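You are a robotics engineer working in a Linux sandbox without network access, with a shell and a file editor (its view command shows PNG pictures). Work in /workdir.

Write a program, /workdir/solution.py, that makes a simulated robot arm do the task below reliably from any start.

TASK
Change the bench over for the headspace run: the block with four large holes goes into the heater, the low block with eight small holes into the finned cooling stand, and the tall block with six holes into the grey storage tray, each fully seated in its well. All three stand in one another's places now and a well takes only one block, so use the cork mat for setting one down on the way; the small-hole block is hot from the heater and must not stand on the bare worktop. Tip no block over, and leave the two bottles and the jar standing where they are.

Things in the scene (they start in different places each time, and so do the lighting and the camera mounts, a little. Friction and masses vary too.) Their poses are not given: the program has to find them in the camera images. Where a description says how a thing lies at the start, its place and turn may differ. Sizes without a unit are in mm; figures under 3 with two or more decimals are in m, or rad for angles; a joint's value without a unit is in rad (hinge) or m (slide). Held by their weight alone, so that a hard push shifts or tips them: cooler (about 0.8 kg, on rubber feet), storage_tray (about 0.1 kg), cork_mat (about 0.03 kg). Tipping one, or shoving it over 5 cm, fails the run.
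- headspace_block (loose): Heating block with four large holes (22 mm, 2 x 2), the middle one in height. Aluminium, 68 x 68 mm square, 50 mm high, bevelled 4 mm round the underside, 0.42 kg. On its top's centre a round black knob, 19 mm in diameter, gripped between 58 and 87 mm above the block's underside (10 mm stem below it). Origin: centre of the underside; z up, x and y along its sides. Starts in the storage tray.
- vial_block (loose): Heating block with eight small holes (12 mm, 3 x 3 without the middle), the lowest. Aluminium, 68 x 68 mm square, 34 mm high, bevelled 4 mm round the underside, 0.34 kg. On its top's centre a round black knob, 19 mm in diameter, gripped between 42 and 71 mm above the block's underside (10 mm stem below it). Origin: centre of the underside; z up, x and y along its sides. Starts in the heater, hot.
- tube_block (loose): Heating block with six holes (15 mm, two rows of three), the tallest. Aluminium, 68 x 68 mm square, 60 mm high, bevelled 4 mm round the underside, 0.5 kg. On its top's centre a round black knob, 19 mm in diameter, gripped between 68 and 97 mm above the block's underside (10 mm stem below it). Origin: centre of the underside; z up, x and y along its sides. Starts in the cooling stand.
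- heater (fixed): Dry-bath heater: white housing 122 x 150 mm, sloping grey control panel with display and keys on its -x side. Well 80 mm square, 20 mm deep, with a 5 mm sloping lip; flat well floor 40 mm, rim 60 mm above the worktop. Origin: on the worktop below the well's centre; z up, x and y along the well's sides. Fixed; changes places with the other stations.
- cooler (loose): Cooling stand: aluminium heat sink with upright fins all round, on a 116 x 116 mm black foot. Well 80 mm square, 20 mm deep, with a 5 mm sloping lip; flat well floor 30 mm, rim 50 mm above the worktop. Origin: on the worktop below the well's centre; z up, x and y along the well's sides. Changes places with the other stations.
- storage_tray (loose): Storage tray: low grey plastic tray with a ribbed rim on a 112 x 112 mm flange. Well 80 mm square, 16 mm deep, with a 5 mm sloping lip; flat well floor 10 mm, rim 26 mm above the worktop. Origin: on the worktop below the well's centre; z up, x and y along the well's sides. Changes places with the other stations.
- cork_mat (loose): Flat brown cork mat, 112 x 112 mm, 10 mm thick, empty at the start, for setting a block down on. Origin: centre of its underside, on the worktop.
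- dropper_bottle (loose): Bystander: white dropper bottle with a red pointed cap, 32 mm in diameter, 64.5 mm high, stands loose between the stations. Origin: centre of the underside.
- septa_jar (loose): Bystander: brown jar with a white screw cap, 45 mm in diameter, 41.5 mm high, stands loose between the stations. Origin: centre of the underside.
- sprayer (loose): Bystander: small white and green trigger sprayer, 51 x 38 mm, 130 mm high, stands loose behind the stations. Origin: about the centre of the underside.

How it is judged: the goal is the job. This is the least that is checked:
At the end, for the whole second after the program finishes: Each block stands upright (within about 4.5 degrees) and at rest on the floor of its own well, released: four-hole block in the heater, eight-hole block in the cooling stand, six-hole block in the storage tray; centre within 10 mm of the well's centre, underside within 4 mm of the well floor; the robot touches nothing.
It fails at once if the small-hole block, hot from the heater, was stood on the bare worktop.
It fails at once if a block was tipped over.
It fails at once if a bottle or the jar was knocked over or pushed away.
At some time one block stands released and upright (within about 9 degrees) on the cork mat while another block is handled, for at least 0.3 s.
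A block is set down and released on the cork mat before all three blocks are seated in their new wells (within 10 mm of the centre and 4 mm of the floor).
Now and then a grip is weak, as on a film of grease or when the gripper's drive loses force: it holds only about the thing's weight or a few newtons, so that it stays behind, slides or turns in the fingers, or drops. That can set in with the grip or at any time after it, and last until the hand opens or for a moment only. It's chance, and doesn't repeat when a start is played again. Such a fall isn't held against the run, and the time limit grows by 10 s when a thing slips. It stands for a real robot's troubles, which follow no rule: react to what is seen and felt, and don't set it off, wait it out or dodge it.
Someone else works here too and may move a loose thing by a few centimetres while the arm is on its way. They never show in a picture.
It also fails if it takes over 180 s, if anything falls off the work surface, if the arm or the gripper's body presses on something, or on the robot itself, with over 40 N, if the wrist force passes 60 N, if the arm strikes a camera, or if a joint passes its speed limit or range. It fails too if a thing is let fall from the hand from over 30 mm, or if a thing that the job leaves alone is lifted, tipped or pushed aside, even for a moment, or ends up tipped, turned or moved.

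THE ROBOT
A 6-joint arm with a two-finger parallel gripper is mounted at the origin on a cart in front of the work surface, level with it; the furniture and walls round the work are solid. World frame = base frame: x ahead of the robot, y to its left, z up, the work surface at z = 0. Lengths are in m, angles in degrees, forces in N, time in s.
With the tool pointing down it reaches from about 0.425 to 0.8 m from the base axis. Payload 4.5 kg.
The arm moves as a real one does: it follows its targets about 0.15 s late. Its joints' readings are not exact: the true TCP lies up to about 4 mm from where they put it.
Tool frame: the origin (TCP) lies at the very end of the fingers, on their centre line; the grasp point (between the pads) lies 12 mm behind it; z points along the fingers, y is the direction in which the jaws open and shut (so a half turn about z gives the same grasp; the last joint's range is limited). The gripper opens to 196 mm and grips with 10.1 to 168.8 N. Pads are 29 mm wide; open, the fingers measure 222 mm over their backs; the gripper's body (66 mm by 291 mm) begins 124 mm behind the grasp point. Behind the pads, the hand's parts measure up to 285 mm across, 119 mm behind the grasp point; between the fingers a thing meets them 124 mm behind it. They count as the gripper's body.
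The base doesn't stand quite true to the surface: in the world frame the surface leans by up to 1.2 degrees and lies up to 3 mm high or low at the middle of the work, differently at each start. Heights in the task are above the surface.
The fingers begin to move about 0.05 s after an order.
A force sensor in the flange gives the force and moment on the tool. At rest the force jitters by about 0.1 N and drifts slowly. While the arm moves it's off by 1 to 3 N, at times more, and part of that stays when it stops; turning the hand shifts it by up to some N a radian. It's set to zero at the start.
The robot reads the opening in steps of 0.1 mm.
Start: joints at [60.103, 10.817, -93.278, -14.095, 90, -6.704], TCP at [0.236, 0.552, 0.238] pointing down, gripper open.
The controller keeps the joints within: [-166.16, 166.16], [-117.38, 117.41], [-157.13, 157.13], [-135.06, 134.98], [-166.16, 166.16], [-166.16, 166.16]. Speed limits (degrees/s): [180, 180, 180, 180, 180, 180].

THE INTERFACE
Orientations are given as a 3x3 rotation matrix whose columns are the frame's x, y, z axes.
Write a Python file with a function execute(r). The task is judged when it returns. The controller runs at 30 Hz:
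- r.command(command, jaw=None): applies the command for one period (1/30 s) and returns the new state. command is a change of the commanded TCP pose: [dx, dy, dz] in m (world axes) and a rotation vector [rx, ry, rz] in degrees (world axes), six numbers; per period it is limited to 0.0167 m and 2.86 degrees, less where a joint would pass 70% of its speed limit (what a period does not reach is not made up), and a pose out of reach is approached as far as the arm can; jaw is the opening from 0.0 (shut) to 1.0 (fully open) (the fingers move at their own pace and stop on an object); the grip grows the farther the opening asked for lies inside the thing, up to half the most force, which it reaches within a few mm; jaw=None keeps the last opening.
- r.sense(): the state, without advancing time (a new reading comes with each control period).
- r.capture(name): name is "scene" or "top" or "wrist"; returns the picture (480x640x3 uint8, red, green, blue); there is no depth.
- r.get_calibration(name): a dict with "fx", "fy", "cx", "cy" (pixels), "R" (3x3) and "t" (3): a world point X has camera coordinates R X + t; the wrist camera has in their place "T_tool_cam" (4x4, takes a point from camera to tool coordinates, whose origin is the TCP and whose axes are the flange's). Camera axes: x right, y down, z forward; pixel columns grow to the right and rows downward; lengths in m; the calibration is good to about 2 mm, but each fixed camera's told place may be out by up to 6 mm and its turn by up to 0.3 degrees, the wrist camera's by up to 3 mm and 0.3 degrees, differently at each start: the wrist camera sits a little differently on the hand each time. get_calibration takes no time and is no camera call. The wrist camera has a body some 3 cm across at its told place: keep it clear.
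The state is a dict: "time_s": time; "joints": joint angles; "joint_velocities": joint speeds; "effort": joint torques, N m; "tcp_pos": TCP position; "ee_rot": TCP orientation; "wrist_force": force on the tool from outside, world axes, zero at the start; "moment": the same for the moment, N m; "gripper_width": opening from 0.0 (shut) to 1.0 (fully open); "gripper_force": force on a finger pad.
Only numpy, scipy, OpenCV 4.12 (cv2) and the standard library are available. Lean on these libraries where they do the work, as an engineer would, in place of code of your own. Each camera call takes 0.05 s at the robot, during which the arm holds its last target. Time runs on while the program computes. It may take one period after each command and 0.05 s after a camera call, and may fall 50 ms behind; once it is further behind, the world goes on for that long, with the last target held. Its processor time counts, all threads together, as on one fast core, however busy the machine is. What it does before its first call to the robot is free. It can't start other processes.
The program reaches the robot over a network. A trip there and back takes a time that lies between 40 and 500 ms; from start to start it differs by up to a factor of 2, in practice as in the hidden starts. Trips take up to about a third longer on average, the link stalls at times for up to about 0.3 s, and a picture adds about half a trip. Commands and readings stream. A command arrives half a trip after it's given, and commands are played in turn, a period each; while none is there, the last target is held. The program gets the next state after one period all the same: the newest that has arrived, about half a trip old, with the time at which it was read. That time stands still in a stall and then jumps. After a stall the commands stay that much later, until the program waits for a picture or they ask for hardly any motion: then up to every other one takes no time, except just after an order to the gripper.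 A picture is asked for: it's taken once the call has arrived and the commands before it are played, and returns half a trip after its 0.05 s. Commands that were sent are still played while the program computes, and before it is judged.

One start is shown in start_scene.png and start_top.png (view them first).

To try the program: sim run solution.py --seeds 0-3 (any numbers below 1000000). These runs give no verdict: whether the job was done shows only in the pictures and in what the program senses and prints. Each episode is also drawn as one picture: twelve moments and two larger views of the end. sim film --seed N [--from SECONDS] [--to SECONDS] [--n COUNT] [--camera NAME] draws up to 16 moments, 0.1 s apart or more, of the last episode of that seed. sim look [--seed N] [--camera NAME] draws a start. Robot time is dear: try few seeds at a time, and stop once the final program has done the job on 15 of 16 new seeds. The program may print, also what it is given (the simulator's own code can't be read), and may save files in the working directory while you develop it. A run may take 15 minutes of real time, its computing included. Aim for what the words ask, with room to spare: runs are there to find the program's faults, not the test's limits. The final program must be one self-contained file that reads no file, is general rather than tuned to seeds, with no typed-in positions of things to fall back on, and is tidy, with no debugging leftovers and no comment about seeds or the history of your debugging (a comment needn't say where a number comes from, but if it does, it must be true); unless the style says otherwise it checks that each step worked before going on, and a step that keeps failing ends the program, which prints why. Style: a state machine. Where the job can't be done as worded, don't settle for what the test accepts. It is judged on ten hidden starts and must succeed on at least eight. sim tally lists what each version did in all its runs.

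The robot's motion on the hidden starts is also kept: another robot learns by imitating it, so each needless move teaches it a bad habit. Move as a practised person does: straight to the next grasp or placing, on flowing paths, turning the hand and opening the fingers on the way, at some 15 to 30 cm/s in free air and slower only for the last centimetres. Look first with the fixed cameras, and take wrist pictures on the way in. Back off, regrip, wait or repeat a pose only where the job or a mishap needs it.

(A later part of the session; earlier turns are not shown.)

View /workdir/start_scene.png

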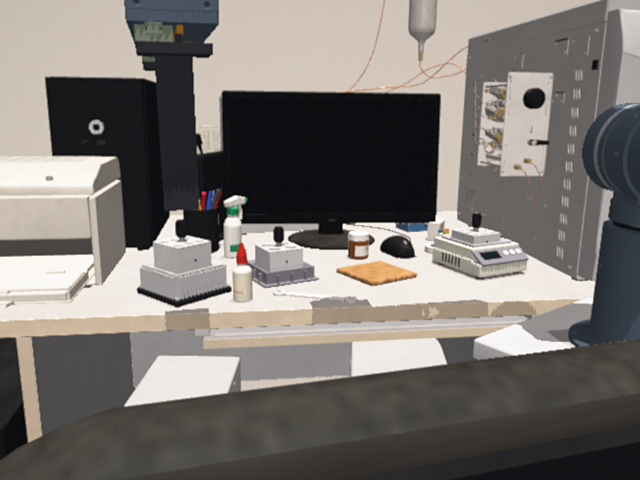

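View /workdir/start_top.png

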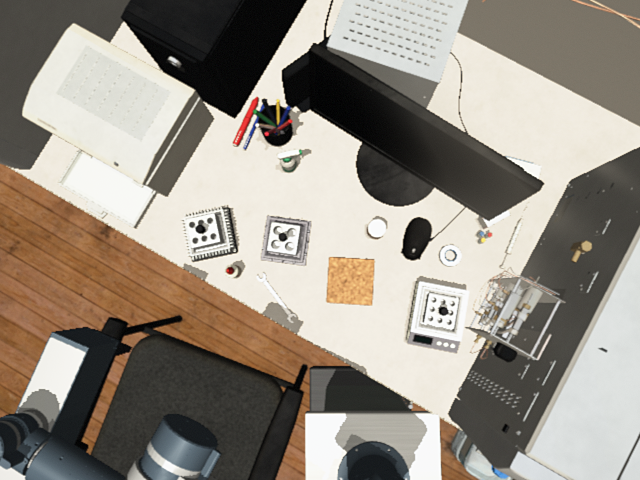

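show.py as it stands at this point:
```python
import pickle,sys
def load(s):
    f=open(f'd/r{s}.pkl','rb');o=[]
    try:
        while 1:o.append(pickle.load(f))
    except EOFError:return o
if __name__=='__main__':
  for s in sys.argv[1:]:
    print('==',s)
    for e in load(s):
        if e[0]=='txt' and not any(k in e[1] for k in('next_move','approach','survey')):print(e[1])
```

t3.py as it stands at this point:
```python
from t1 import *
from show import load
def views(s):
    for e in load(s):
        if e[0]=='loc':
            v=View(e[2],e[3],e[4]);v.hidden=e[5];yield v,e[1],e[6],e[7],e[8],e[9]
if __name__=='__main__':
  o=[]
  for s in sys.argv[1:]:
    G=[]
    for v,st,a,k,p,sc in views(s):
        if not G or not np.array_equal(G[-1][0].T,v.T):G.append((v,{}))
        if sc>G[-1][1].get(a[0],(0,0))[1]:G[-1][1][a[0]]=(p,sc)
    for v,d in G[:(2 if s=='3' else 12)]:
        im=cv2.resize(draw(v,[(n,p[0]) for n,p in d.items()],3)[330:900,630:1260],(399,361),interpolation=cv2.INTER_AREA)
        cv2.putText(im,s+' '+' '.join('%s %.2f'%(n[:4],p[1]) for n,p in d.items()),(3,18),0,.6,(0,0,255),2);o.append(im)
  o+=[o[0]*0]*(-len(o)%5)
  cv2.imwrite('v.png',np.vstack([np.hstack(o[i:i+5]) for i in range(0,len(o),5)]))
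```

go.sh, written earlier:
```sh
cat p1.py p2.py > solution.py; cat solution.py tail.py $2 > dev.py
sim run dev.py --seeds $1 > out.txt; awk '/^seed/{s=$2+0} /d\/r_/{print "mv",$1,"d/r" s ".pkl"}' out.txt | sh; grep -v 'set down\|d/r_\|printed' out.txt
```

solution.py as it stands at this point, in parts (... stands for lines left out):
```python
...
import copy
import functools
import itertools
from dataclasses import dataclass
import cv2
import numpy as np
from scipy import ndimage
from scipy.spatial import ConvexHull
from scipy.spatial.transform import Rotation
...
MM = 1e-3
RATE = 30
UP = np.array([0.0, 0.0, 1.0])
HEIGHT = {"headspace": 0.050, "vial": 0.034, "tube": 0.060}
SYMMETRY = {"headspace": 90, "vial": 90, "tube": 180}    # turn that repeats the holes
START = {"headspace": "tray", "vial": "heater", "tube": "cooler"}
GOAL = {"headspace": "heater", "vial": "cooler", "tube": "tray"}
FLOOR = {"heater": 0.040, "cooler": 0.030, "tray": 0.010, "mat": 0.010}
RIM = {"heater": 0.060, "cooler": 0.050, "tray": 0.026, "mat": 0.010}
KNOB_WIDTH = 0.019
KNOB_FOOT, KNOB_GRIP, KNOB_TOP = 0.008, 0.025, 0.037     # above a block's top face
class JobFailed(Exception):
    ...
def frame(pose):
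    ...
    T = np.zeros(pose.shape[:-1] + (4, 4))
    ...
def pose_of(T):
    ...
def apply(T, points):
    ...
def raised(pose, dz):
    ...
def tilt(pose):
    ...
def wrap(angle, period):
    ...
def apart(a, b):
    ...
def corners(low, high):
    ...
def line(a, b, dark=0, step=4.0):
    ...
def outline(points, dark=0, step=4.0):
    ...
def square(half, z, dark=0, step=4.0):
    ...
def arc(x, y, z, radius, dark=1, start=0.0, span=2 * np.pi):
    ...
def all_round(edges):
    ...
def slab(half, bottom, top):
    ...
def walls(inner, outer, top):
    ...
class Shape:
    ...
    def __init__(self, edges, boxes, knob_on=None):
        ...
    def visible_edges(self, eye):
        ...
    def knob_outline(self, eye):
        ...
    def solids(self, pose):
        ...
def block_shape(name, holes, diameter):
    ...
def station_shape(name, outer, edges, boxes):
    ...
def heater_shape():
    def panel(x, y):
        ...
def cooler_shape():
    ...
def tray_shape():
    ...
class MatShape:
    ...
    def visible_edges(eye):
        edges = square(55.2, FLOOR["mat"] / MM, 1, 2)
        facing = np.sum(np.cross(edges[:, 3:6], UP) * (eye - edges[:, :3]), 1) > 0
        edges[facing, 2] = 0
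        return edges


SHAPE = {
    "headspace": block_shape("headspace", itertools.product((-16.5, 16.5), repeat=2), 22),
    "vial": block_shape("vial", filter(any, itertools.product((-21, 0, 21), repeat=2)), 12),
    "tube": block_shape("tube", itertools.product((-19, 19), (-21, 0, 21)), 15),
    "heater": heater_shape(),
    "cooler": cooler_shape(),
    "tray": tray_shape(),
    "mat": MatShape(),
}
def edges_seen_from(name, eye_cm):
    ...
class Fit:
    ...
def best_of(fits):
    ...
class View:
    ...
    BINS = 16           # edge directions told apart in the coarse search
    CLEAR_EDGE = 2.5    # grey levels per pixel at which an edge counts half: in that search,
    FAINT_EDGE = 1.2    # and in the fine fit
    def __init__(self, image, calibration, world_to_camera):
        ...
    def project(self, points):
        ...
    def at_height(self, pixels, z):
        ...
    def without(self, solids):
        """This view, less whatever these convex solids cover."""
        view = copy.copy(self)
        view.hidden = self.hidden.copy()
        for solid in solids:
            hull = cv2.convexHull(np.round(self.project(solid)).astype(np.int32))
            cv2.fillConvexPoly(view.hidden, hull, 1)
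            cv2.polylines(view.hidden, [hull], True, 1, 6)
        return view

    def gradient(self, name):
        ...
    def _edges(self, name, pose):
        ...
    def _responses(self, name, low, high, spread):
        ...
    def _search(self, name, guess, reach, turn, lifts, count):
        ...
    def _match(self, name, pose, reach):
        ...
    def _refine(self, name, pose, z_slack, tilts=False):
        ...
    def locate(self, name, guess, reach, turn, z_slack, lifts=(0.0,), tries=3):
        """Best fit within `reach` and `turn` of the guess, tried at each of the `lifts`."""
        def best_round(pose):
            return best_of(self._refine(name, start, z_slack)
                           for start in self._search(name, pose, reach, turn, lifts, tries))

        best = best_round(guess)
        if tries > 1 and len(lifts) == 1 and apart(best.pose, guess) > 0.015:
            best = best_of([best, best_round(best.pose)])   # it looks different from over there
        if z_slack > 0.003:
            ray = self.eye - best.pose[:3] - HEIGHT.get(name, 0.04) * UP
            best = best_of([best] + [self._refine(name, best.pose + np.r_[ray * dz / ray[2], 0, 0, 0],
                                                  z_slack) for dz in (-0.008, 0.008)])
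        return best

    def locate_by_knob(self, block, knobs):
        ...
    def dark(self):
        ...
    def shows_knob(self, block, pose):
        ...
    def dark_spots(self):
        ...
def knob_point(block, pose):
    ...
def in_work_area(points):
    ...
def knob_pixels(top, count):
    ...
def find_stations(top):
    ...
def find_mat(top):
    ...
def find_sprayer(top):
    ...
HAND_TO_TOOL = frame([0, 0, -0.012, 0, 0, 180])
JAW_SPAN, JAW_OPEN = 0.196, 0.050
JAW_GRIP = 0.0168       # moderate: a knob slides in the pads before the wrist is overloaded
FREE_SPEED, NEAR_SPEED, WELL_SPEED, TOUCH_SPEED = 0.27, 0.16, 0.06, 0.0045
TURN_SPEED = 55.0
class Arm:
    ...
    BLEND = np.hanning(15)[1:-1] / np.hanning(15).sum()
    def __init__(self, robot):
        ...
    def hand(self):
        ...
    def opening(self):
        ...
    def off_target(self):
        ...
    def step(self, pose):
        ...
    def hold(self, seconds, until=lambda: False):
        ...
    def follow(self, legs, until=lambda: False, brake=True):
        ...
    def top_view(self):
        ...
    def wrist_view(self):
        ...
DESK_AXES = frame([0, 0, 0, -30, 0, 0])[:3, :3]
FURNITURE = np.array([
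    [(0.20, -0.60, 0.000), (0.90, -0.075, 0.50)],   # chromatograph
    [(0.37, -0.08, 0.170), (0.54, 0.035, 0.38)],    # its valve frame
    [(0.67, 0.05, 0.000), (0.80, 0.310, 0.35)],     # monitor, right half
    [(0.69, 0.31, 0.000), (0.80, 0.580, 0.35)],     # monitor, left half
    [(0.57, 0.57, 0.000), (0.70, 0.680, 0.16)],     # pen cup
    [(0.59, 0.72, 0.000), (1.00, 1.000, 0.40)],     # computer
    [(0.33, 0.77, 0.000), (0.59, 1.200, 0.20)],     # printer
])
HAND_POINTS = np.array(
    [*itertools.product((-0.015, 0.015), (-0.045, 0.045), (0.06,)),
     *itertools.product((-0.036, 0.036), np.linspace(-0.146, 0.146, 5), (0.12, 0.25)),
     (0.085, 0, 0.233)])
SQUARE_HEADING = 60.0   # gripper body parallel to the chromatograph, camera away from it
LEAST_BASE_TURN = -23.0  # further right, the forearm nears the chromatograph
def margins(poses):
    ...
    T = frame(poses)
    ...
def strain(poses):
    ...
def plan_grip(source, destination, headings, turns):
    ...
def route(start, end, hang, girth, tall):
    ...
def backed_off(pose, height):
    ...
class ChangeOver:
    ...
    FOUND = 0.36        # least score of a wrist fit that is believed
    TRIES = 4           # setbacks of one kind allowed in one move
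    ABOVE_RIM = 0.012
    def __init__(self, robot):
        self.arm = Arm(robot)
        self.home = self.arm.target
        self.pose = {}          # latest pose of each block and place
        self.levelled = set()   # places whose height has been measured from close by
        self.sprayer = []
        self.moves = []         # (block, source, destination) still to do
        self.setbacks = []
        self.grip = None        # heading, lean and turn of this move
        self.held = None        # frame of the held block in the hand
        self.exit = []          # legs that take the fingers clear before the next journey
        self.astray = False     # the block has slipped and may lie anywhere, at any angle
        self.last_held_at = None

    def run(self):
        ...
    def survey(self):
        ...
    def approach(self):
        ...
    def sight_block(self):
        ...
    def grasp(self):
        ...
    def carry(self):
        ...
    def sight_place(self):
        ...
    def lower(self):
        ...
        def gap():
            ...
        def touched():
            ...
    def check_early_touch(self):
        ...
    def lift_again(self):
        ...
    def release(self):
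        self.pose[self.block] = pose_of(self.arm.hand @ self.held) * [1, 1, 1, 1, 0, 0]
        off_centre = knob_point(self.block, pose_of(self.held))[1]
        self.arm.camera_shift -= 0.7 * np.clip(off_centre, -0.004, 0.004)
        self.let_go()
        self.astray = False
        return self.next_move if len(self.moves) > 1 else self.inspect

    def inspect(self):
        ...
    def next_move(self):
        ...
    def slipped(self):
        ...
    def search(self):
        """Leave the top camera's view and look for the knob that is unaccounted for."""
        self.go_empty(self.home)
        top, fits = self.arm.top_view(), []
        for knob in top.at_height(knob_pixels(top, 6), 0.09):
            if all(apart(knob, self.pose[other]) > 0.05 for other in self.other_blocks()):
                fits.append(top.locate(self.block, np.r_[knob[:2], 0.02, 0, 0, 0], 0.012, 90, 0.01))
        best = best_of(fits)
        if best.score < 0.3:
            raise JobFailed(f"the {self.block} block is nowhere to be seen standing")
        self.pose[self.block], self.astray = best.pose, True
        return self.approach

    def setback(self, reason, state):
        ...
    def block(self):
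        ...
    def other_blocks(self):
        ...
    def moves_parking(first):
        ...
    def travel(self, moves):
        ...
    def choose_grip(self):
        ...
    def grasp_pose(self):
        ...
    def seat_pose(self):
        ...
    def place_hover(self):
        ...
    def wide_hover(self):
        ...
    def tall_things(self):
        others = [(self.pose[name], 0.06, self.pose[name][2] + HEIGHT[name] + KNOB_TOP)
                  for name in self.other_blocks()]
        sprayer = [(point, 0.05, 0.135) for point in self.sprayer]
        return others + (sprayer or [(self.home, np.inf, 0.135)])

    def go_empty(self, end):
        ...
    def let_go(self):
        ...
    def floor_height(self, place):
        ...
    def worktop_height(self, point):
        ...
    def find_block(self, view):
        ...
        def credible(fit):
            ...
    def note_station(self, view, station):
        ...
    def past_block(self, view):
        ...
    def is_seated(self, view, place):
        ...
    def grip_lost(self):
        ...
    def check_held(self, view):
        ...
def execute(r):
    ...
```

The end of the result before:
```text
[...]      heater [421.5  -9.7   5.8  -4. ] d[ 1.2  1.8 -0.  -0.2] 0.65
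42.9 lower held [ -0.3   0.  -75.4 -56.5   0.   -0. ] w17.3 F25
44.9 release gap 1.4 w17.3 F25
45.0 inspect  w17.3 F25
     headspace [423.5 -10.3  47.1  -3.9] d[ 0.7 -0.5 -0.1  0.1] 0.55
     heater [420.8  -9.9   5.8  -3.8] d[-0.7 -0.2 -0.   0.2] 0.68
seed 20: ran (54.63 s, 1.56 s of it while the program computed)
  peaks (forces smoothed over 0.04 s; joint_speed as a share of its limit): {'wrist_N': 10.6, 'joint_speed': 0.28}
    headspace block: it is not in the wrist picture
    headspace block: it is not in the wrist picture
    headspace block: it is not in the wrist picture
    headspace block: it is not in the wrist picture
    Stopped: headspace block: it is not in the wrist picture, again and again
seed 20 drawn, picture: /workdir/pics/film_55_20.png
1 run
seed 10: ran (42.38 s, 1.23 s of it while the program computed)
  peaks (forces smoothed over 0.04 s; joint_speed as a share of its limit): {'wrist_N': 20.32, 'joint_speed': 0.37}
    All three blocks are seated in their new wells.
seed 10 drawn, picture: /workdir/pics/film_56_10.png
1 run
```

```bash
cd /workdir; python3 show.py 20 | sed -n '22,50p'; python3 t3.py 20
```

View /workdir/v.png

```text
     vial [649.8 116.9 105.7  10.9] d[ 0.6  2.4 -0.   0.1] 0.44
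     vial [649.9 115.5 104.9  10.8] d[ 0.8  1.1 -0.8  0. ] 0.53
     cooler [649.7 115.    5.4  11.3] d[0.2 0.9 0.1 0.5] 0.51
15.8 lower held [  1.   -0.2 -60.4 -50.    0.1  -0. ] w17.3 F25
18.3 release gap -1.1 w17.4 F25
20.5 sight_block  w50.0 F0
     headspace [ 368.4 -279.6   10.   -14.9] d[-54. -54.   0. -10.] 0.00
21.1 search  w50.0 F0
     headspace [421.  131.7  27.9  83.1] d[14.4  5.1  7.9 83.1] 0.23
     headspace [802.  216.2  15.9  88. ] d[10.5 -7.3 -4.1 88. ] 0.18
     headspace [ 548.3 -189.    49.1   41.3] d[ 9.9 13.5 29.1 41.3] 0.21
     headspace [ 422.8 -220.9   27.8   -4.9] d[ 0.8  4.4  7.8 -4.9] 0.76
28.6 sight_block  w50.0 F0
     headspace [ 368.8 -274.9   27.8  -14.9] d[-54. -54.   0. -10.] 0.00
29.2 search  w50.0 F0
     headspace [421.4 131.5  40.9  83. ] d[14.8  4.9 20.9 83. ] 0.23
     headspace [801.7 215.2  19.3  89.5] d[10.2 -8.3 -0.7 89.5] 0.17
     headspace [ 548.2 -197.7   16.   -52.7] d[  9.9   4.7  -4.  -52.7] 0.20
     headspace [ 422.8 -221.    27.3   -4.9] d[ 0.8  4.3  7.3 -4.9] 0.76
36.6 sight_block  w50.0 F0
     headspace [ 368.8 -275.    27.3  -14.9] d[-54. -54.   0. -10.] 0.00
37.3 search  w50.0 F0
     headspace [421.  131.5  35.4  83.2] d[14.4  5.  15.4 83.2] 0.22
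     headspace [803.  217.   12.5  -3.1] d[11.5 -6.5 -7.5 -3.1] 0.17
     headspace [ 547.4 -187.3   54.8   41.2] d[ 9.  15.2 34.8 41.2] 0.22
     headspace [ 422.8 -221.1   26.9   -4.9] d[ 0.8  4.2  6.9 -4.9] 0.76
44.6 sight_block  w50.0 F0
     headspace [ 368.8 -275.1   26.9  -14.9] d[-54. -54.   0. -10.] 0.00
45.2 search  w50.0 F0
```

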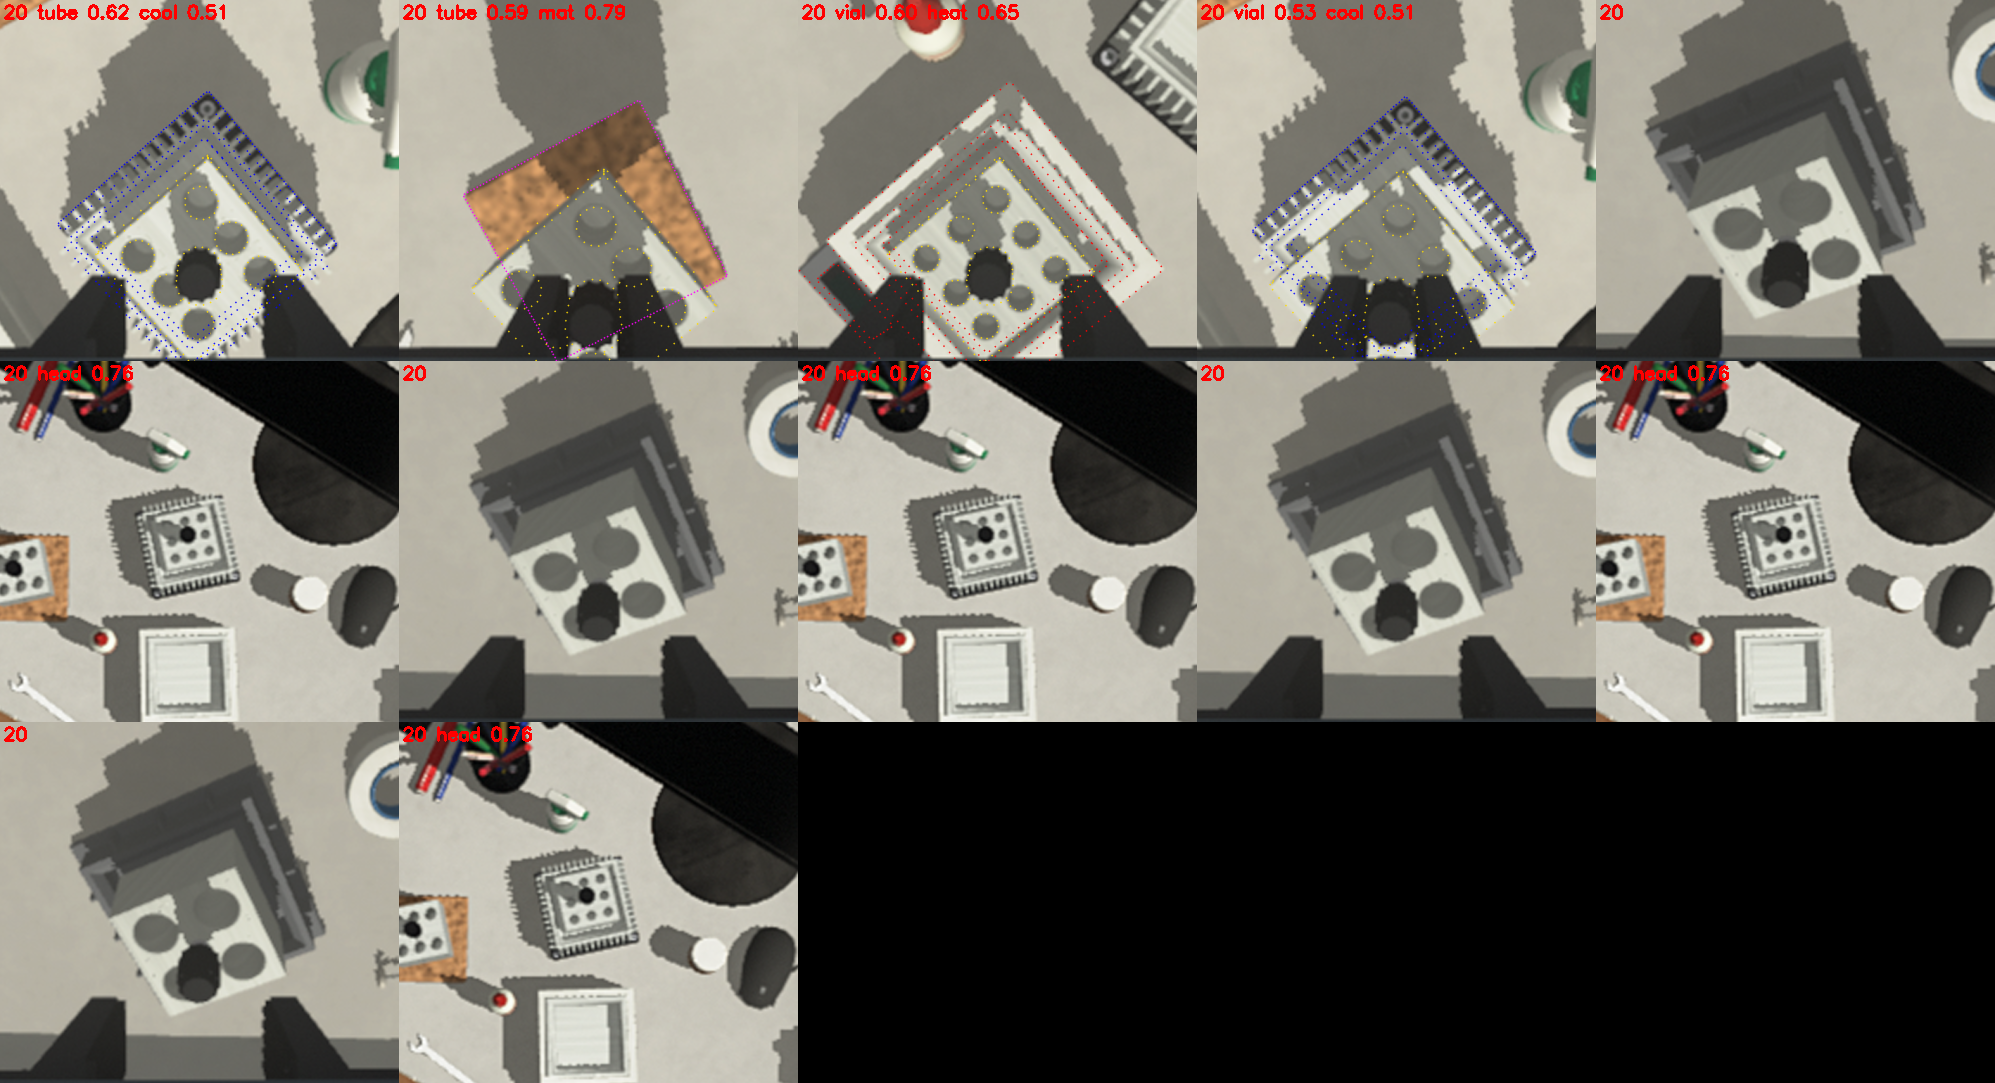

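```bash
cd /workdir; python3 - <<'E'
s=open('p1.py').read()
s=s.replace('''        for solid in solids:
''','''        for solid in solids:
            if apply(self.T, solid)[:, 2].min() < 0.05:     # beside or behind the camera
                continue
''')
s=s.replace('''            best = best_of([best] + [self._refine(name, best.pose + np.r_[ray * dz / ray[2], 0, 0, 0],
                                                  z_slack) for dz in (-0.008, 0.008)])
''','''            nudge = np.r_[0.008 * ray / ray[2], 0, 0, 0]
            best = best_of([best, self._refine(name, best.pose + nudge, z_slack),
                            self._refine(name, best.pose - nudge, z_slack)])
''')
s=s.replace('''        """Best fit within `reach` and `turn` of the guess, tried at each of the `lifts`."""
''','''        """Best upright fit within `reach` and `turn` of the guess, raised by any of `lifts`.

        `z_slack` says how uncertain the height is, `tries` how many candidates are refined.
        """
''')
s=s.replace('''        edges = square(55.2, FLOOR["mat"] / MM, 1, 2)''','''        edges = square(55.2, FLOOR["mat"] / MM, 1, 2)   # it looks a little smaller than 112 mm''')
open('p1.py','w').write(s)
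s=open('p2.py').read()
s=s.replace('''                fits.append(top.locate(self.block, np.r_[knob[:2], 0.02, 0, 0, 0], 0.012, 90, 0.01))''','''                guess = np.r_[knob[:2], 0.02, 0, 0, 0]
                fits.append(top.locate(self.block, guess, 0.012, 90, 0.001))''')
s=s.replace("(self.pose[name], 0.06, ","(self.pose[name], 0.07, ")
s=s.replace('''        self.last_held_at = None
''','''        self.last_held_at = None    # hand frame at the last reading with the block in it
''').replace('''        off_centre = knob_point(self.block, pose_of(self.held))[1]
''','''        off_centre = knob_point(self.block, pose_of(self.held))[1]  # truly nil between the jaws
''')
open('p2.py','w').write(s)
E
sh go.sh 20; awk 'length>100' solution.py; python3 -m pyflakes solution.py; sed -n '/^class ChangeOver/,$p' solution.py; sim run solution.py --seeds 100-107 | grep -v 'set down\|printed'
```

```text
seed 20: ran (57.5 s, 2.11 s of it while the program computed)
  peaks (forces smoothed over 0.04 s; joint_speed as a share of its limit): {'wrist_N': 15.72, 'joint_speed': 0.42}
    vial block: it slipped from the fingers
    vial block: it is not in the wrist picture
    vial block: it slipped from the fingers
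    vial block: it has moved
    All three blocks are seated in their new wells.
seed 20 drawn, picture: /workdir/pics/film_57_20.png
1 run
class ChangeOver:
    """The state machine. Each state is a method that returns the next state, or None."""

    FOUND = 0.36        # least score of a wrist fit that is believed
    TRIES = 4           # setbacks of one kind allowed in one move
    ABOVE_RIM = 0.012

    def __init__(self, robot):
        self.arm = Arm(robot)
        self.home = self.arm.target
        self.pose = {}          # latest pose of each block and place
        self.levelled = set()   # places whose height has been measured from close by
        self.sprayer = []
        self.moves = []         # (block, source, destination) still to do
        self.setbacks = []
        self.grip = None        # heading, lean and turn of this move
        self.held = None        # frame of the held block in the hand
        self.exit = []          # legs that take the fingers clear before the next journey
        self.astray = False     # the block has slipped and may lie anywhere, at any angle
        self.last_held_at = None    # hand frame at the last reading with the block in it

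    def run(self):
        state = self.survey
        while state:
            state = state()

    # ------------------------------------------------------------ states

    def survey(self):
        top = self.arm.top_view()
        self.pose = {**find_stations(top), "mat": find_mat(top)}
        self.sprayer = find_sprayer(top)
        self.moves = min(map(self.moves_parking, START), key=self.travel)
        return self.approach

    def approach(self):
        self.choose_grip()
        hover = backed_off(self.grasp_pose(), 0.056)
        if self.astray:
            hover = backed_off(hover, max(0, min(0.175 - hover[2], 0.05)))
        self.arm.jaw = JAW_OPEN
        self.go_empty(hover)
        return self.sight_block

    def sight_block(self):
        block, source, destination = self.moves[0]
        view, expected = self.arm.wrist_view(), self.pose[block]
        fit = self.find_block(view)
        if fit.score < self.FOUND:
            return self.setback("it is not in the wrist picture", self.search)
        self.pose[block] = fit.pose
        self.astray |= tilt(fit.pose) > 4
        if self.astray:
            if self.is_seated(view, destination):
                return self.next_move
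            self.choose_grip()
        if apart(fit.pose, expected) > 0.025:
            return self.setback("it has moved", self.approach)
        if not self.astray and source != "mat":
            self.note_station(view, source)
        return self.grasp

    def grasp(self):
        arm, grasp = self.arm, self.grasp_pose()
        arm.follow([(backed_off(grasp, 0.038), NEAR_SPEED), (grasp, 0.1)])
        arm.jaw = JAW_GRIP
        closed = arm.hold(1.5, until=lambda: arm.state["gripper_force"] > 8
                          or arm.opening < KNOB_WIDTH)
        if not closed or arm.opening > KNOB_WIDTH + 0.012:
            self.let_go()
            self.astray = True
            return self.setback("the fingers did not close on its knob", self.approach)
        self.held = np.linalg.inv(arm.hand) @ frame(self.pose[self.block])
        self.held[1, 3] = 0     # the jaws centre the knob
        self.last_held_at = arm.hand
        return self.carry

    def carry(self):
        block, source, destination = self.moves[0]
        rise = RIM[source] - FLOOR[source] + 0.022
        if apart(self.pose[block], self.pose[source]) > 0.02:   # it may stand against something
            rise = max(rise, 0.08 - self.pose[block][2])
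        out = raised(self.arm.target, rise)
        legs = route(out, self.place_hover(), HEIGHT[block] + KNOB_GRIP, 0.05, self.tall_things())
        if self.arm.follow([(out, NEAR_SPEED)] + legs, until=self.grip_lost):
            return self.slipped
        return self.sight_place

    def sight_place(self):
        block, _, destination = self.moves[0]
        view = self.arm.wrist_view()
        if not self.check_held(view):
            return self.slipped
        expected = self.pose[destination].copy()
        levelled = destination in self.levelled
        if not levelled:
            expected[2] = self.worktop_height(expected)
        fit = self.past_block(view).locate(destination, expected, 0.054, 15,
                                           0.0002 if levelled else 0.002, tries=6)
        if fit.score < self.FOUND:
            self.arm.follow([(self.wide_hover(), NEAR_SPEED)])
            return self.setback(f"the {destination} is not in the wrist picture", self.sight_place)
        self.pose[destination] = fit.pose
        if apart(self.place_hover(), self.arm.target) > 0.025 and apart(fit.pose, expected) > 0.025:
            self.arm.follow([(self.place_hover(), NEAR_SPEED)])
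            return self.setback(f"the {destination} has moved", self.sight_place)
        return self.lower

    def lower(self):
        arm, destination = self.arm, self.moves[0][2]
        seat, loaded = self.seat_pose(), arm.state["wrist_force"][2]

        def gap():
            return arm.hand[2, 3] - seat[2]

        def touched():
            return arm.state["wrist_force"][2] - loaded > (3 if gap() < 0.007 else 10)

        stopped = arm.follow(
            [(raised(seat, RIM[destination] - FLOOR[destination] + self.ABOVE_RIM), NEAR_SPEED),
             (raised(seat, 0.0025), WELL_SPEED), (raised(seat, -0.012), TOUCH_SPEED)],
            until=lambda: self.grip_lost() or touched(), brake=False)
        if self.grip_lost():
            return self.slipped
        if not stopped:
            return self.setback("it found no floor", self.lift_again)
        return self.release if gap() < 0.007 else self.check_early_touch

    def check_early_touch(self):
        """The block either hangs lower in the fingers than it did, or has met the rim."""
        destination = self.moves[0][2]
        self.arm.follow([(pose_of(self.arm.hand), NEAR_SPEED)])
        if not self.check_held(self.arm.wrist_view()):
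            return self.slipped
        if (self.arm.hand @ self.held)[2, 3] - self.floor_height(destination) < 0.008:
            return self.release
        return self.setback("it stopped short of the floor", self.lift_again)

    def lift_again(self):
        legs = [(raised(self.arm.target, 0.025), NEAR_SPEED), (self.place_hover(), NEAR_SPEED)]
        return self.slipped if self.arm.follow(legs, until=self.grip_lost) else self.sight_place

    def release(self):
        self.pose[self.block] = pose_of(self.arm.hand @ self.held) * [1, 1, 1, 1, 0, 0]
        off_centre = knob_point(self.block, pose_of(self.held))[1]  # truly nil between the jaws
        self.arm.camera_shift -= 0.7 * np.clip(off_centre, -0.004, 0.004)
        self.let_go()
        self.astray = False
        return self.next_move if len(self.moves) > 1 else self.inspect

    def inspect(self):
        """Draw back from the last block and see that it sits in its well."""
        block, _, destination = self.moves[0]
        self.arm.follow([(backed_off(self.arm.target, 0.07), NEAR_SPEED)])
        self.exit = []
        view = self.arm.wrist_view()
        fit = self.find_block(view)
        if fit.score >= self.FOUND:
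            self.pose[block] = fit.pose
            if self.is_seated(view, destination):
                return self.next_move
        self.astray = True
        return self.setback("it is not seated", self.approach)

    def next_move(self):
        block, _, destination = self.moves.pop(0)
        print(f"{block} block set down: {destination}")
        self.setbacks, self.astray = [], False
        return self.approach if self.moves else None

    def slipped(self):
        landing = pose_of(self.last_held_at @ self.held)
        landing[:2] += (self.arm.hand - self.last_held_at)[:2, 3] / 2   # it flies on a little
        self.pose[self.block] = landing * [1, 1, 0, 1, 0, 0]
        for place in FLOOR:
            if apart(landing, self.pose[place]) < 0.03:
                self.pose[self.block][2] = self.floor_height(place)
        self.astray = True
        self.let_go()
        return self.setback("it slipped from the fingers", self.approach)

    def search(self):
        """Leave the top camera's view and look for the knob that is unaccounted for."""
        self.go_empty(self.home)
        top, fits = self.arm.top_view(), []
        for knob in top.at_height(knob_pixels(top, 6), 0.09):
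            if all(apart(knob, self.pose[other]) > 0.05 for other in self.other_blocks()):
                guess = np.r_[knob[:2], 0.02, 0, 0, 0]
                fits.append(top.locate(self.block, guess, 0.012, 90, 0.001))
        best = best_of(fits)
        if best.score < 0.3:
            raise JobFailed(f"the {self.block} block is nowhere to be seen standing")
        self.pose[self.block], self.astray = best.pose, True
        return self.approach

    def setback(self, reason, state):
        self.setbacks.append(reason)
        if self.setbacks.count(reason) > self.TRIES:
            raise JobFailed(f"{self.block} block: {reason}, again and again")
        print(f"{self.block} block: {reason}")
        return state

    # ------------------------------------------------------------ planning

    @property
    def block(self):
        return self.moves[0][0]

    def other_blocks(self):
        return [name for name in START if name != self.block]

    @staticmethod
    def moves_parking(first):
        """The four moves that do the job when `first` waits on the mat."""
        wants = {station: block for block, station in GOAL.items()}
        second = wants[START[first]]
        third = wants[START[second]]
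        return [(first, START[first], "mat"), (second, START[second], GOAL[second]),
                (third, START[third], GOAL[third]), (first, "mat", GOAL[first])]

    def travel(self, moves):
        stops = np.array([self.home] + [self.pose[place] for move in moves for place in move[1:]])
        return apart(stops[1:], stops[:-1]).sum()

    def choose_grip(self):
        block, _, destination = self.moves[0]
        place = raised(self.pose[destination], FLOOR[destination])
        if destination == "mat":
            turns = (0, -20, 20, -45, 45)
        else:
            turns = wrap(place[3] - self.pose[block][3], 90) + np.array([0, -90, 90])
        headings = SQUARE_HEADING + np.arange(-100, 101, 10)
        if tilt(self.pose[block]) > 12:     # keep the long gripper body level
            axis = frame(self.pose[block])[:3, 2]
            towards = np.degrees(np.arctan2(axis[1], axis[0]))
            headings = headings[abs(wrap(headings - towards, 180)) < 20]
        self.grip = plan_grip(knob_point(block, self.pose[block]), knob_point(block, place),
                              headings, turns)
        if tilt(self.pose[block]) > 55 or strain(self.grasp_pose()[None])[0] > 200:
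            raise JobFailed(f"the {block} block lies where the hand cannot safely take it")

    def grasp_pose(self):
        heading, lean, _ = self.grip
        pose = self.pose[self.block]
        return pose_of(frame(pose) @ frame([0, 0, HEIGHT[self.block] + KNOB_GRIP,
                                            heading - pose[3], lean, 0]))

    def seat_pose(self):
        """The hand pose that stands the held block on the middle of its destination."""
        destination = self.moves[0][2]
        heading, _, turn = self.grip
        place = raised(self.pose[destination], FLOOR[destination])
        unhold = np.linalg.inv(self.held)
        extra = heading + turn - pose_of(frame(place) @ unhold)[3]
        place[3] += extra if destination == "mat" else 90 * round(extra / 90)
        return pose_of(frame(place) @ unhold)

    def place_hover(self):
        destination = self.moves[0][2]
        entry = RIM[destination] + self.ABOVE_RIM
        return backed_off(raised(self.seat_pose(), entry - FLOOR[destination]),
                          max(0.038, 0.075 - entry))

    def wide_hover(self):
        """A higher place to look from, where the held block hides less."""
        hover = self.place_hover()
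        aside = np.r_[-0.04 * frame(hover)[:2, 0], 0.06, 0, 0, 0]
        options = np.array([hover + aside, backed_off(hover, 0.06)])
        return options[np.argmin(strain(options))]

    def tall_things(self):
        others = [(self.pose[name], 0.07, self.pose[name][2] + HEIGHT[name] + KNOB_TOP)
                  for name in self.other_blocks()]
        sprayer = [(point, 0.05, 0.135) for point in self.sprayer]
        return others + (sprayer or [(self.home, np.inf, 0.135)])

    def go_empty(self, end):
        start = self.exit[-1][0] if self.exit else self.arm.target
        tall = [(point, radius, height - 0.012 * (apart(point, start) < 0.03))
                for point, radius, height in self.tall_things()]
        self.arm.follow(self.exit + route(start, end, 0.016, 0.03, tall))
        self.exit = []

    def let_go(self):
        """Open the jaws while taking back the press left over from touching down."""
        arm = self.arm
        arm.jaw = JAW_OPEN
        press = np.clip(arm.hand[2, 3] - arm.target[2], 0, 0.006)
        for _ in range(4):
            arm.step(raised(arm.target, press / 4))
        self.exit = [(backed_off(arm.target, 0.04), NEAR_SPEED)]

    # ------------------------------------------------------------ checks

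    def floor_height(self, place):
        return self.pose[place][2] + FLOOR[place]

    def worktop_height(self, point):
        """Height of the slightly leaning worktop, from the places measured so far."""
        middle = np.mean([self.pose[place][:2] for place in FLOOR], 0)
        known = np.array([self.pose[place] for place in sorted(self.levelled)]).reshape(-1, 6)
        A = np.c_[np.ones(len(known)), known[:, :2] - middle]
        plane = np.linalg.solve(A.T @ A + np.diag([0.4, 0.02, 0.02]), A.T @ known[:, 2])
        return np.r_[1, point[:2] - middle] @ plane

    def find_block(self, view):
        """Look where the block should stand; failing that, round any knob in sight."""
        block, guess = self.block, self.pose[self.block]
        for other in self.other_blocks():
            view = view.without(SHAPE[other].solids(self.pose[other]))

        def credible(fit):
            return (all(apart(fit.pose, self.pose[other]) > 0.06 for other in self.other_blocks())
                    and (fit.score > 0.48 or view.shows_knob(block, fit.pose)))

        fit = view.locate(block, guess * [1, 1, 1, 1, 0, 0], 0.054, 10, 0.01, tries=5)
        best = best_of(filter(credible, [fit]))
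        if best.score > (0.55 if self.astray else 0.45):
            return best
        spots = [np.vstack([view.at_height(pixel, HEIGHT[block] + KNOB_GRIP + z)
                            for z in (0.005, 0.03, 0.055)]) for pixel in view.dark_spots()]
        for knobs in sorted(spots, key=lambda knobs: apart(knobs[1], guess))[:3]:
            best = best_of([best, *filter(credible, [view.locate_by_knob(block, knobs)])])
            if best.score > 0.5:
                break
        return best

    def note_station(self, view, station):
        """Record the station under the block, and settle the height of the two together."""
        block = self.pose[self.block]
        guess = raised(block, -FLOOR[station])
        guess[3:] = self.pose[station][3] + wrap(guess[3] - self.pose[station][3], 90), 0, 0
        fit = self.past_block(view).locate(station, guess, 0.003, 5, 0.01, tries=1)
        self.pose[station] = guess
        self.levelled.add(station)
        if fit.score > 0.5 and tilt(block) < 4:
            rise = np.clip(guess[2] - fit.pose[2], -0.003, 0.003) / 2
            self.pose[station] = raised(fit.pose, rise)
            block[2] = self.floor_height(station)
            self.pose[self.block] = view.locate(self.block, block, 0.003, 0, 0.0002, tries=2).pose

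    def past_block(self, view):
        return view.without(SHAPE[self.block].solids(self.pose[self.block]))

    def is_seated(self, view, place):
        pose = self.pose[self.block]
        if apart(pose, self.pose[place]) > 0.05:
            return False
        fit = self.past_block(view).locate(place, self.pose[place], 0.012, 5, 0.0002)
        if fit.score >= self.FOUND:
            self.pose[place] = fit.pose
        return (apart(pose, self.pose[place]) < (0.02 if place == "mat" else 0.012)
                and abs(pose[2] - self.floor_height(place)) < 0.007 and tilt(pose) < 4)

    def grip_lost(self):
        """True once the fingers are empty; until then, note where the block is."""
        arm = self.arm
        if arm.opening < JAW_GRIP + 0.0003 and arm.state["gripper_force"] < 3:
            return True
        self.last_held_at = arm.hand
        return False

    def check_held(self, view):
        """Measure how the block sits in the fingers; False if it is no longer there."""
        if self.grip_lost():
            return False
        block, hand = self.block, self.arm.hand
        expected = pose_of(hand @ self.held)
        fit = view.locate(block, expected, 0.006, 5, 0.0003)
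        slid = view.locate(block, expected, 0.009, 45, 0.01, lifts=np.arange(-6, 2) * 0.004)
        if slid.pose[2] > expected[2]:      # it can turn or slide down, but not climb
            slid = view.locate(block, np.r_[expected[:3], slid.pose[3:]], 0.006, 0, 0.0003, tries=2)
        if max(fit.score, slid.score) < 0.42:
            knob = knob_point(block, expected)
            swung = view.locate_by_knob(block, [knob, knob - 0.012 * UP])
            if swung.score > slid.score + 0.08:
                slid = swung
        if slid.score > max(fit.score + 0.04, self.FOUND):
            fit = slid
        if fit.score >= self.FOUND:
            self.held = np.linalg.inv(hand) @ frame(fit.pose)
        self.pose[block] = pose_of(hand @ self.held)
        return True


def execute(r):
    try:
        ChangeOver(r).run()
    except JobFailed as failure:
        print(f"Stopped: {failure}")
    else:
        print("All three blocks are seated in their new wells.")
seed 100: ran (36.93 s, 1.16 s of it while the program computed)
  peaks (forces smoothed over 0.04 s; joint_speed as a share of its limit): {'wrist_N': 13.14, 'joint_speed': 0.31}
    All three blocks are seated in their new wells.
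seed 101: ran (38.05 s, 1.28 s of it while the program computed)
  peaks (forces smoothed over 0.04 s; joint_speed as a share of its limit): {'wrist_N': 14.81, 'joint_speed': 0.27}
    All three blocks are seated in their new wells.
seed 102: ran (41.72 s, 1.08 s of it while the program computed)
  peaks (forces smoothed over 0.04 s; joint_speed as a share of its limit): {'wrist_N': 21.59, 'joint_speed': 0.34}
    All three blocks are seated in their new wells.
seed 103: ran (2.03 s, 0.24 s of it while the program computed)
  peaks (forces smoothed over 0.04 s; joint_speed as a share of its limit): {'wrist_N': 0.03, 'joint_speed': 0.0}
    Stopped: the top camera does not show the cork mat
seed 104: ran (37.08 s, 1.18 s of it while the program computed)
  peaks (forces smoothed over 0.04 s; joint_speed as a share of its limit): {'wrist_N': 12.48, 'joint_speed': 0.41}
    All three blocks are seated in their new wells.
seed 105: ran (38.14 s, 1.17 s of it while the program computed)
  peaks (forces smoothed over 0.04 s; joint_speed as a share of its limit): {'wrist_N': 14.55, 'joint_speed': 0.27}
    All three blocks are seated in their new wells.
seed 106: ran (42.36 s, 1.17 s of it while the program computed)
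  peaks (forces smoothed over 0.04 s; joint_speed as a share of its limit): {'wrist_N': 19.15, 'joint_speed': 0.35}
    All three blocks are seated in their new wells.
seed 107: ran (47.03 s, 1.21 s of it while the program computed)
  peaks (forces smoothed over 0.04 s; joint_speed as a share of its limit): {'wrist_N': 15.07, 'joint_speed': 0.33}
    vial block: it found no floor
    All three blocks are seated in their new wells.
seed 100 drawn, picture: /workdir/pics/film_65_100.png
seed 101 drawn, picture: /workdir/pics/film_65_101.png
seed 102 drawn, picture: /workdir/pics/film_65_102.png
seed 104 drawn, picture: /workdir/pics/film_65_104.png
seed 105 drawn, picture: /workdir/pics/film_65_105.png
seed 106 drawn, picture: /workdir/pics/film_65_106.png
seed 107 drawn, picture: /workdir/pics/film_65_107.png
8 run
```

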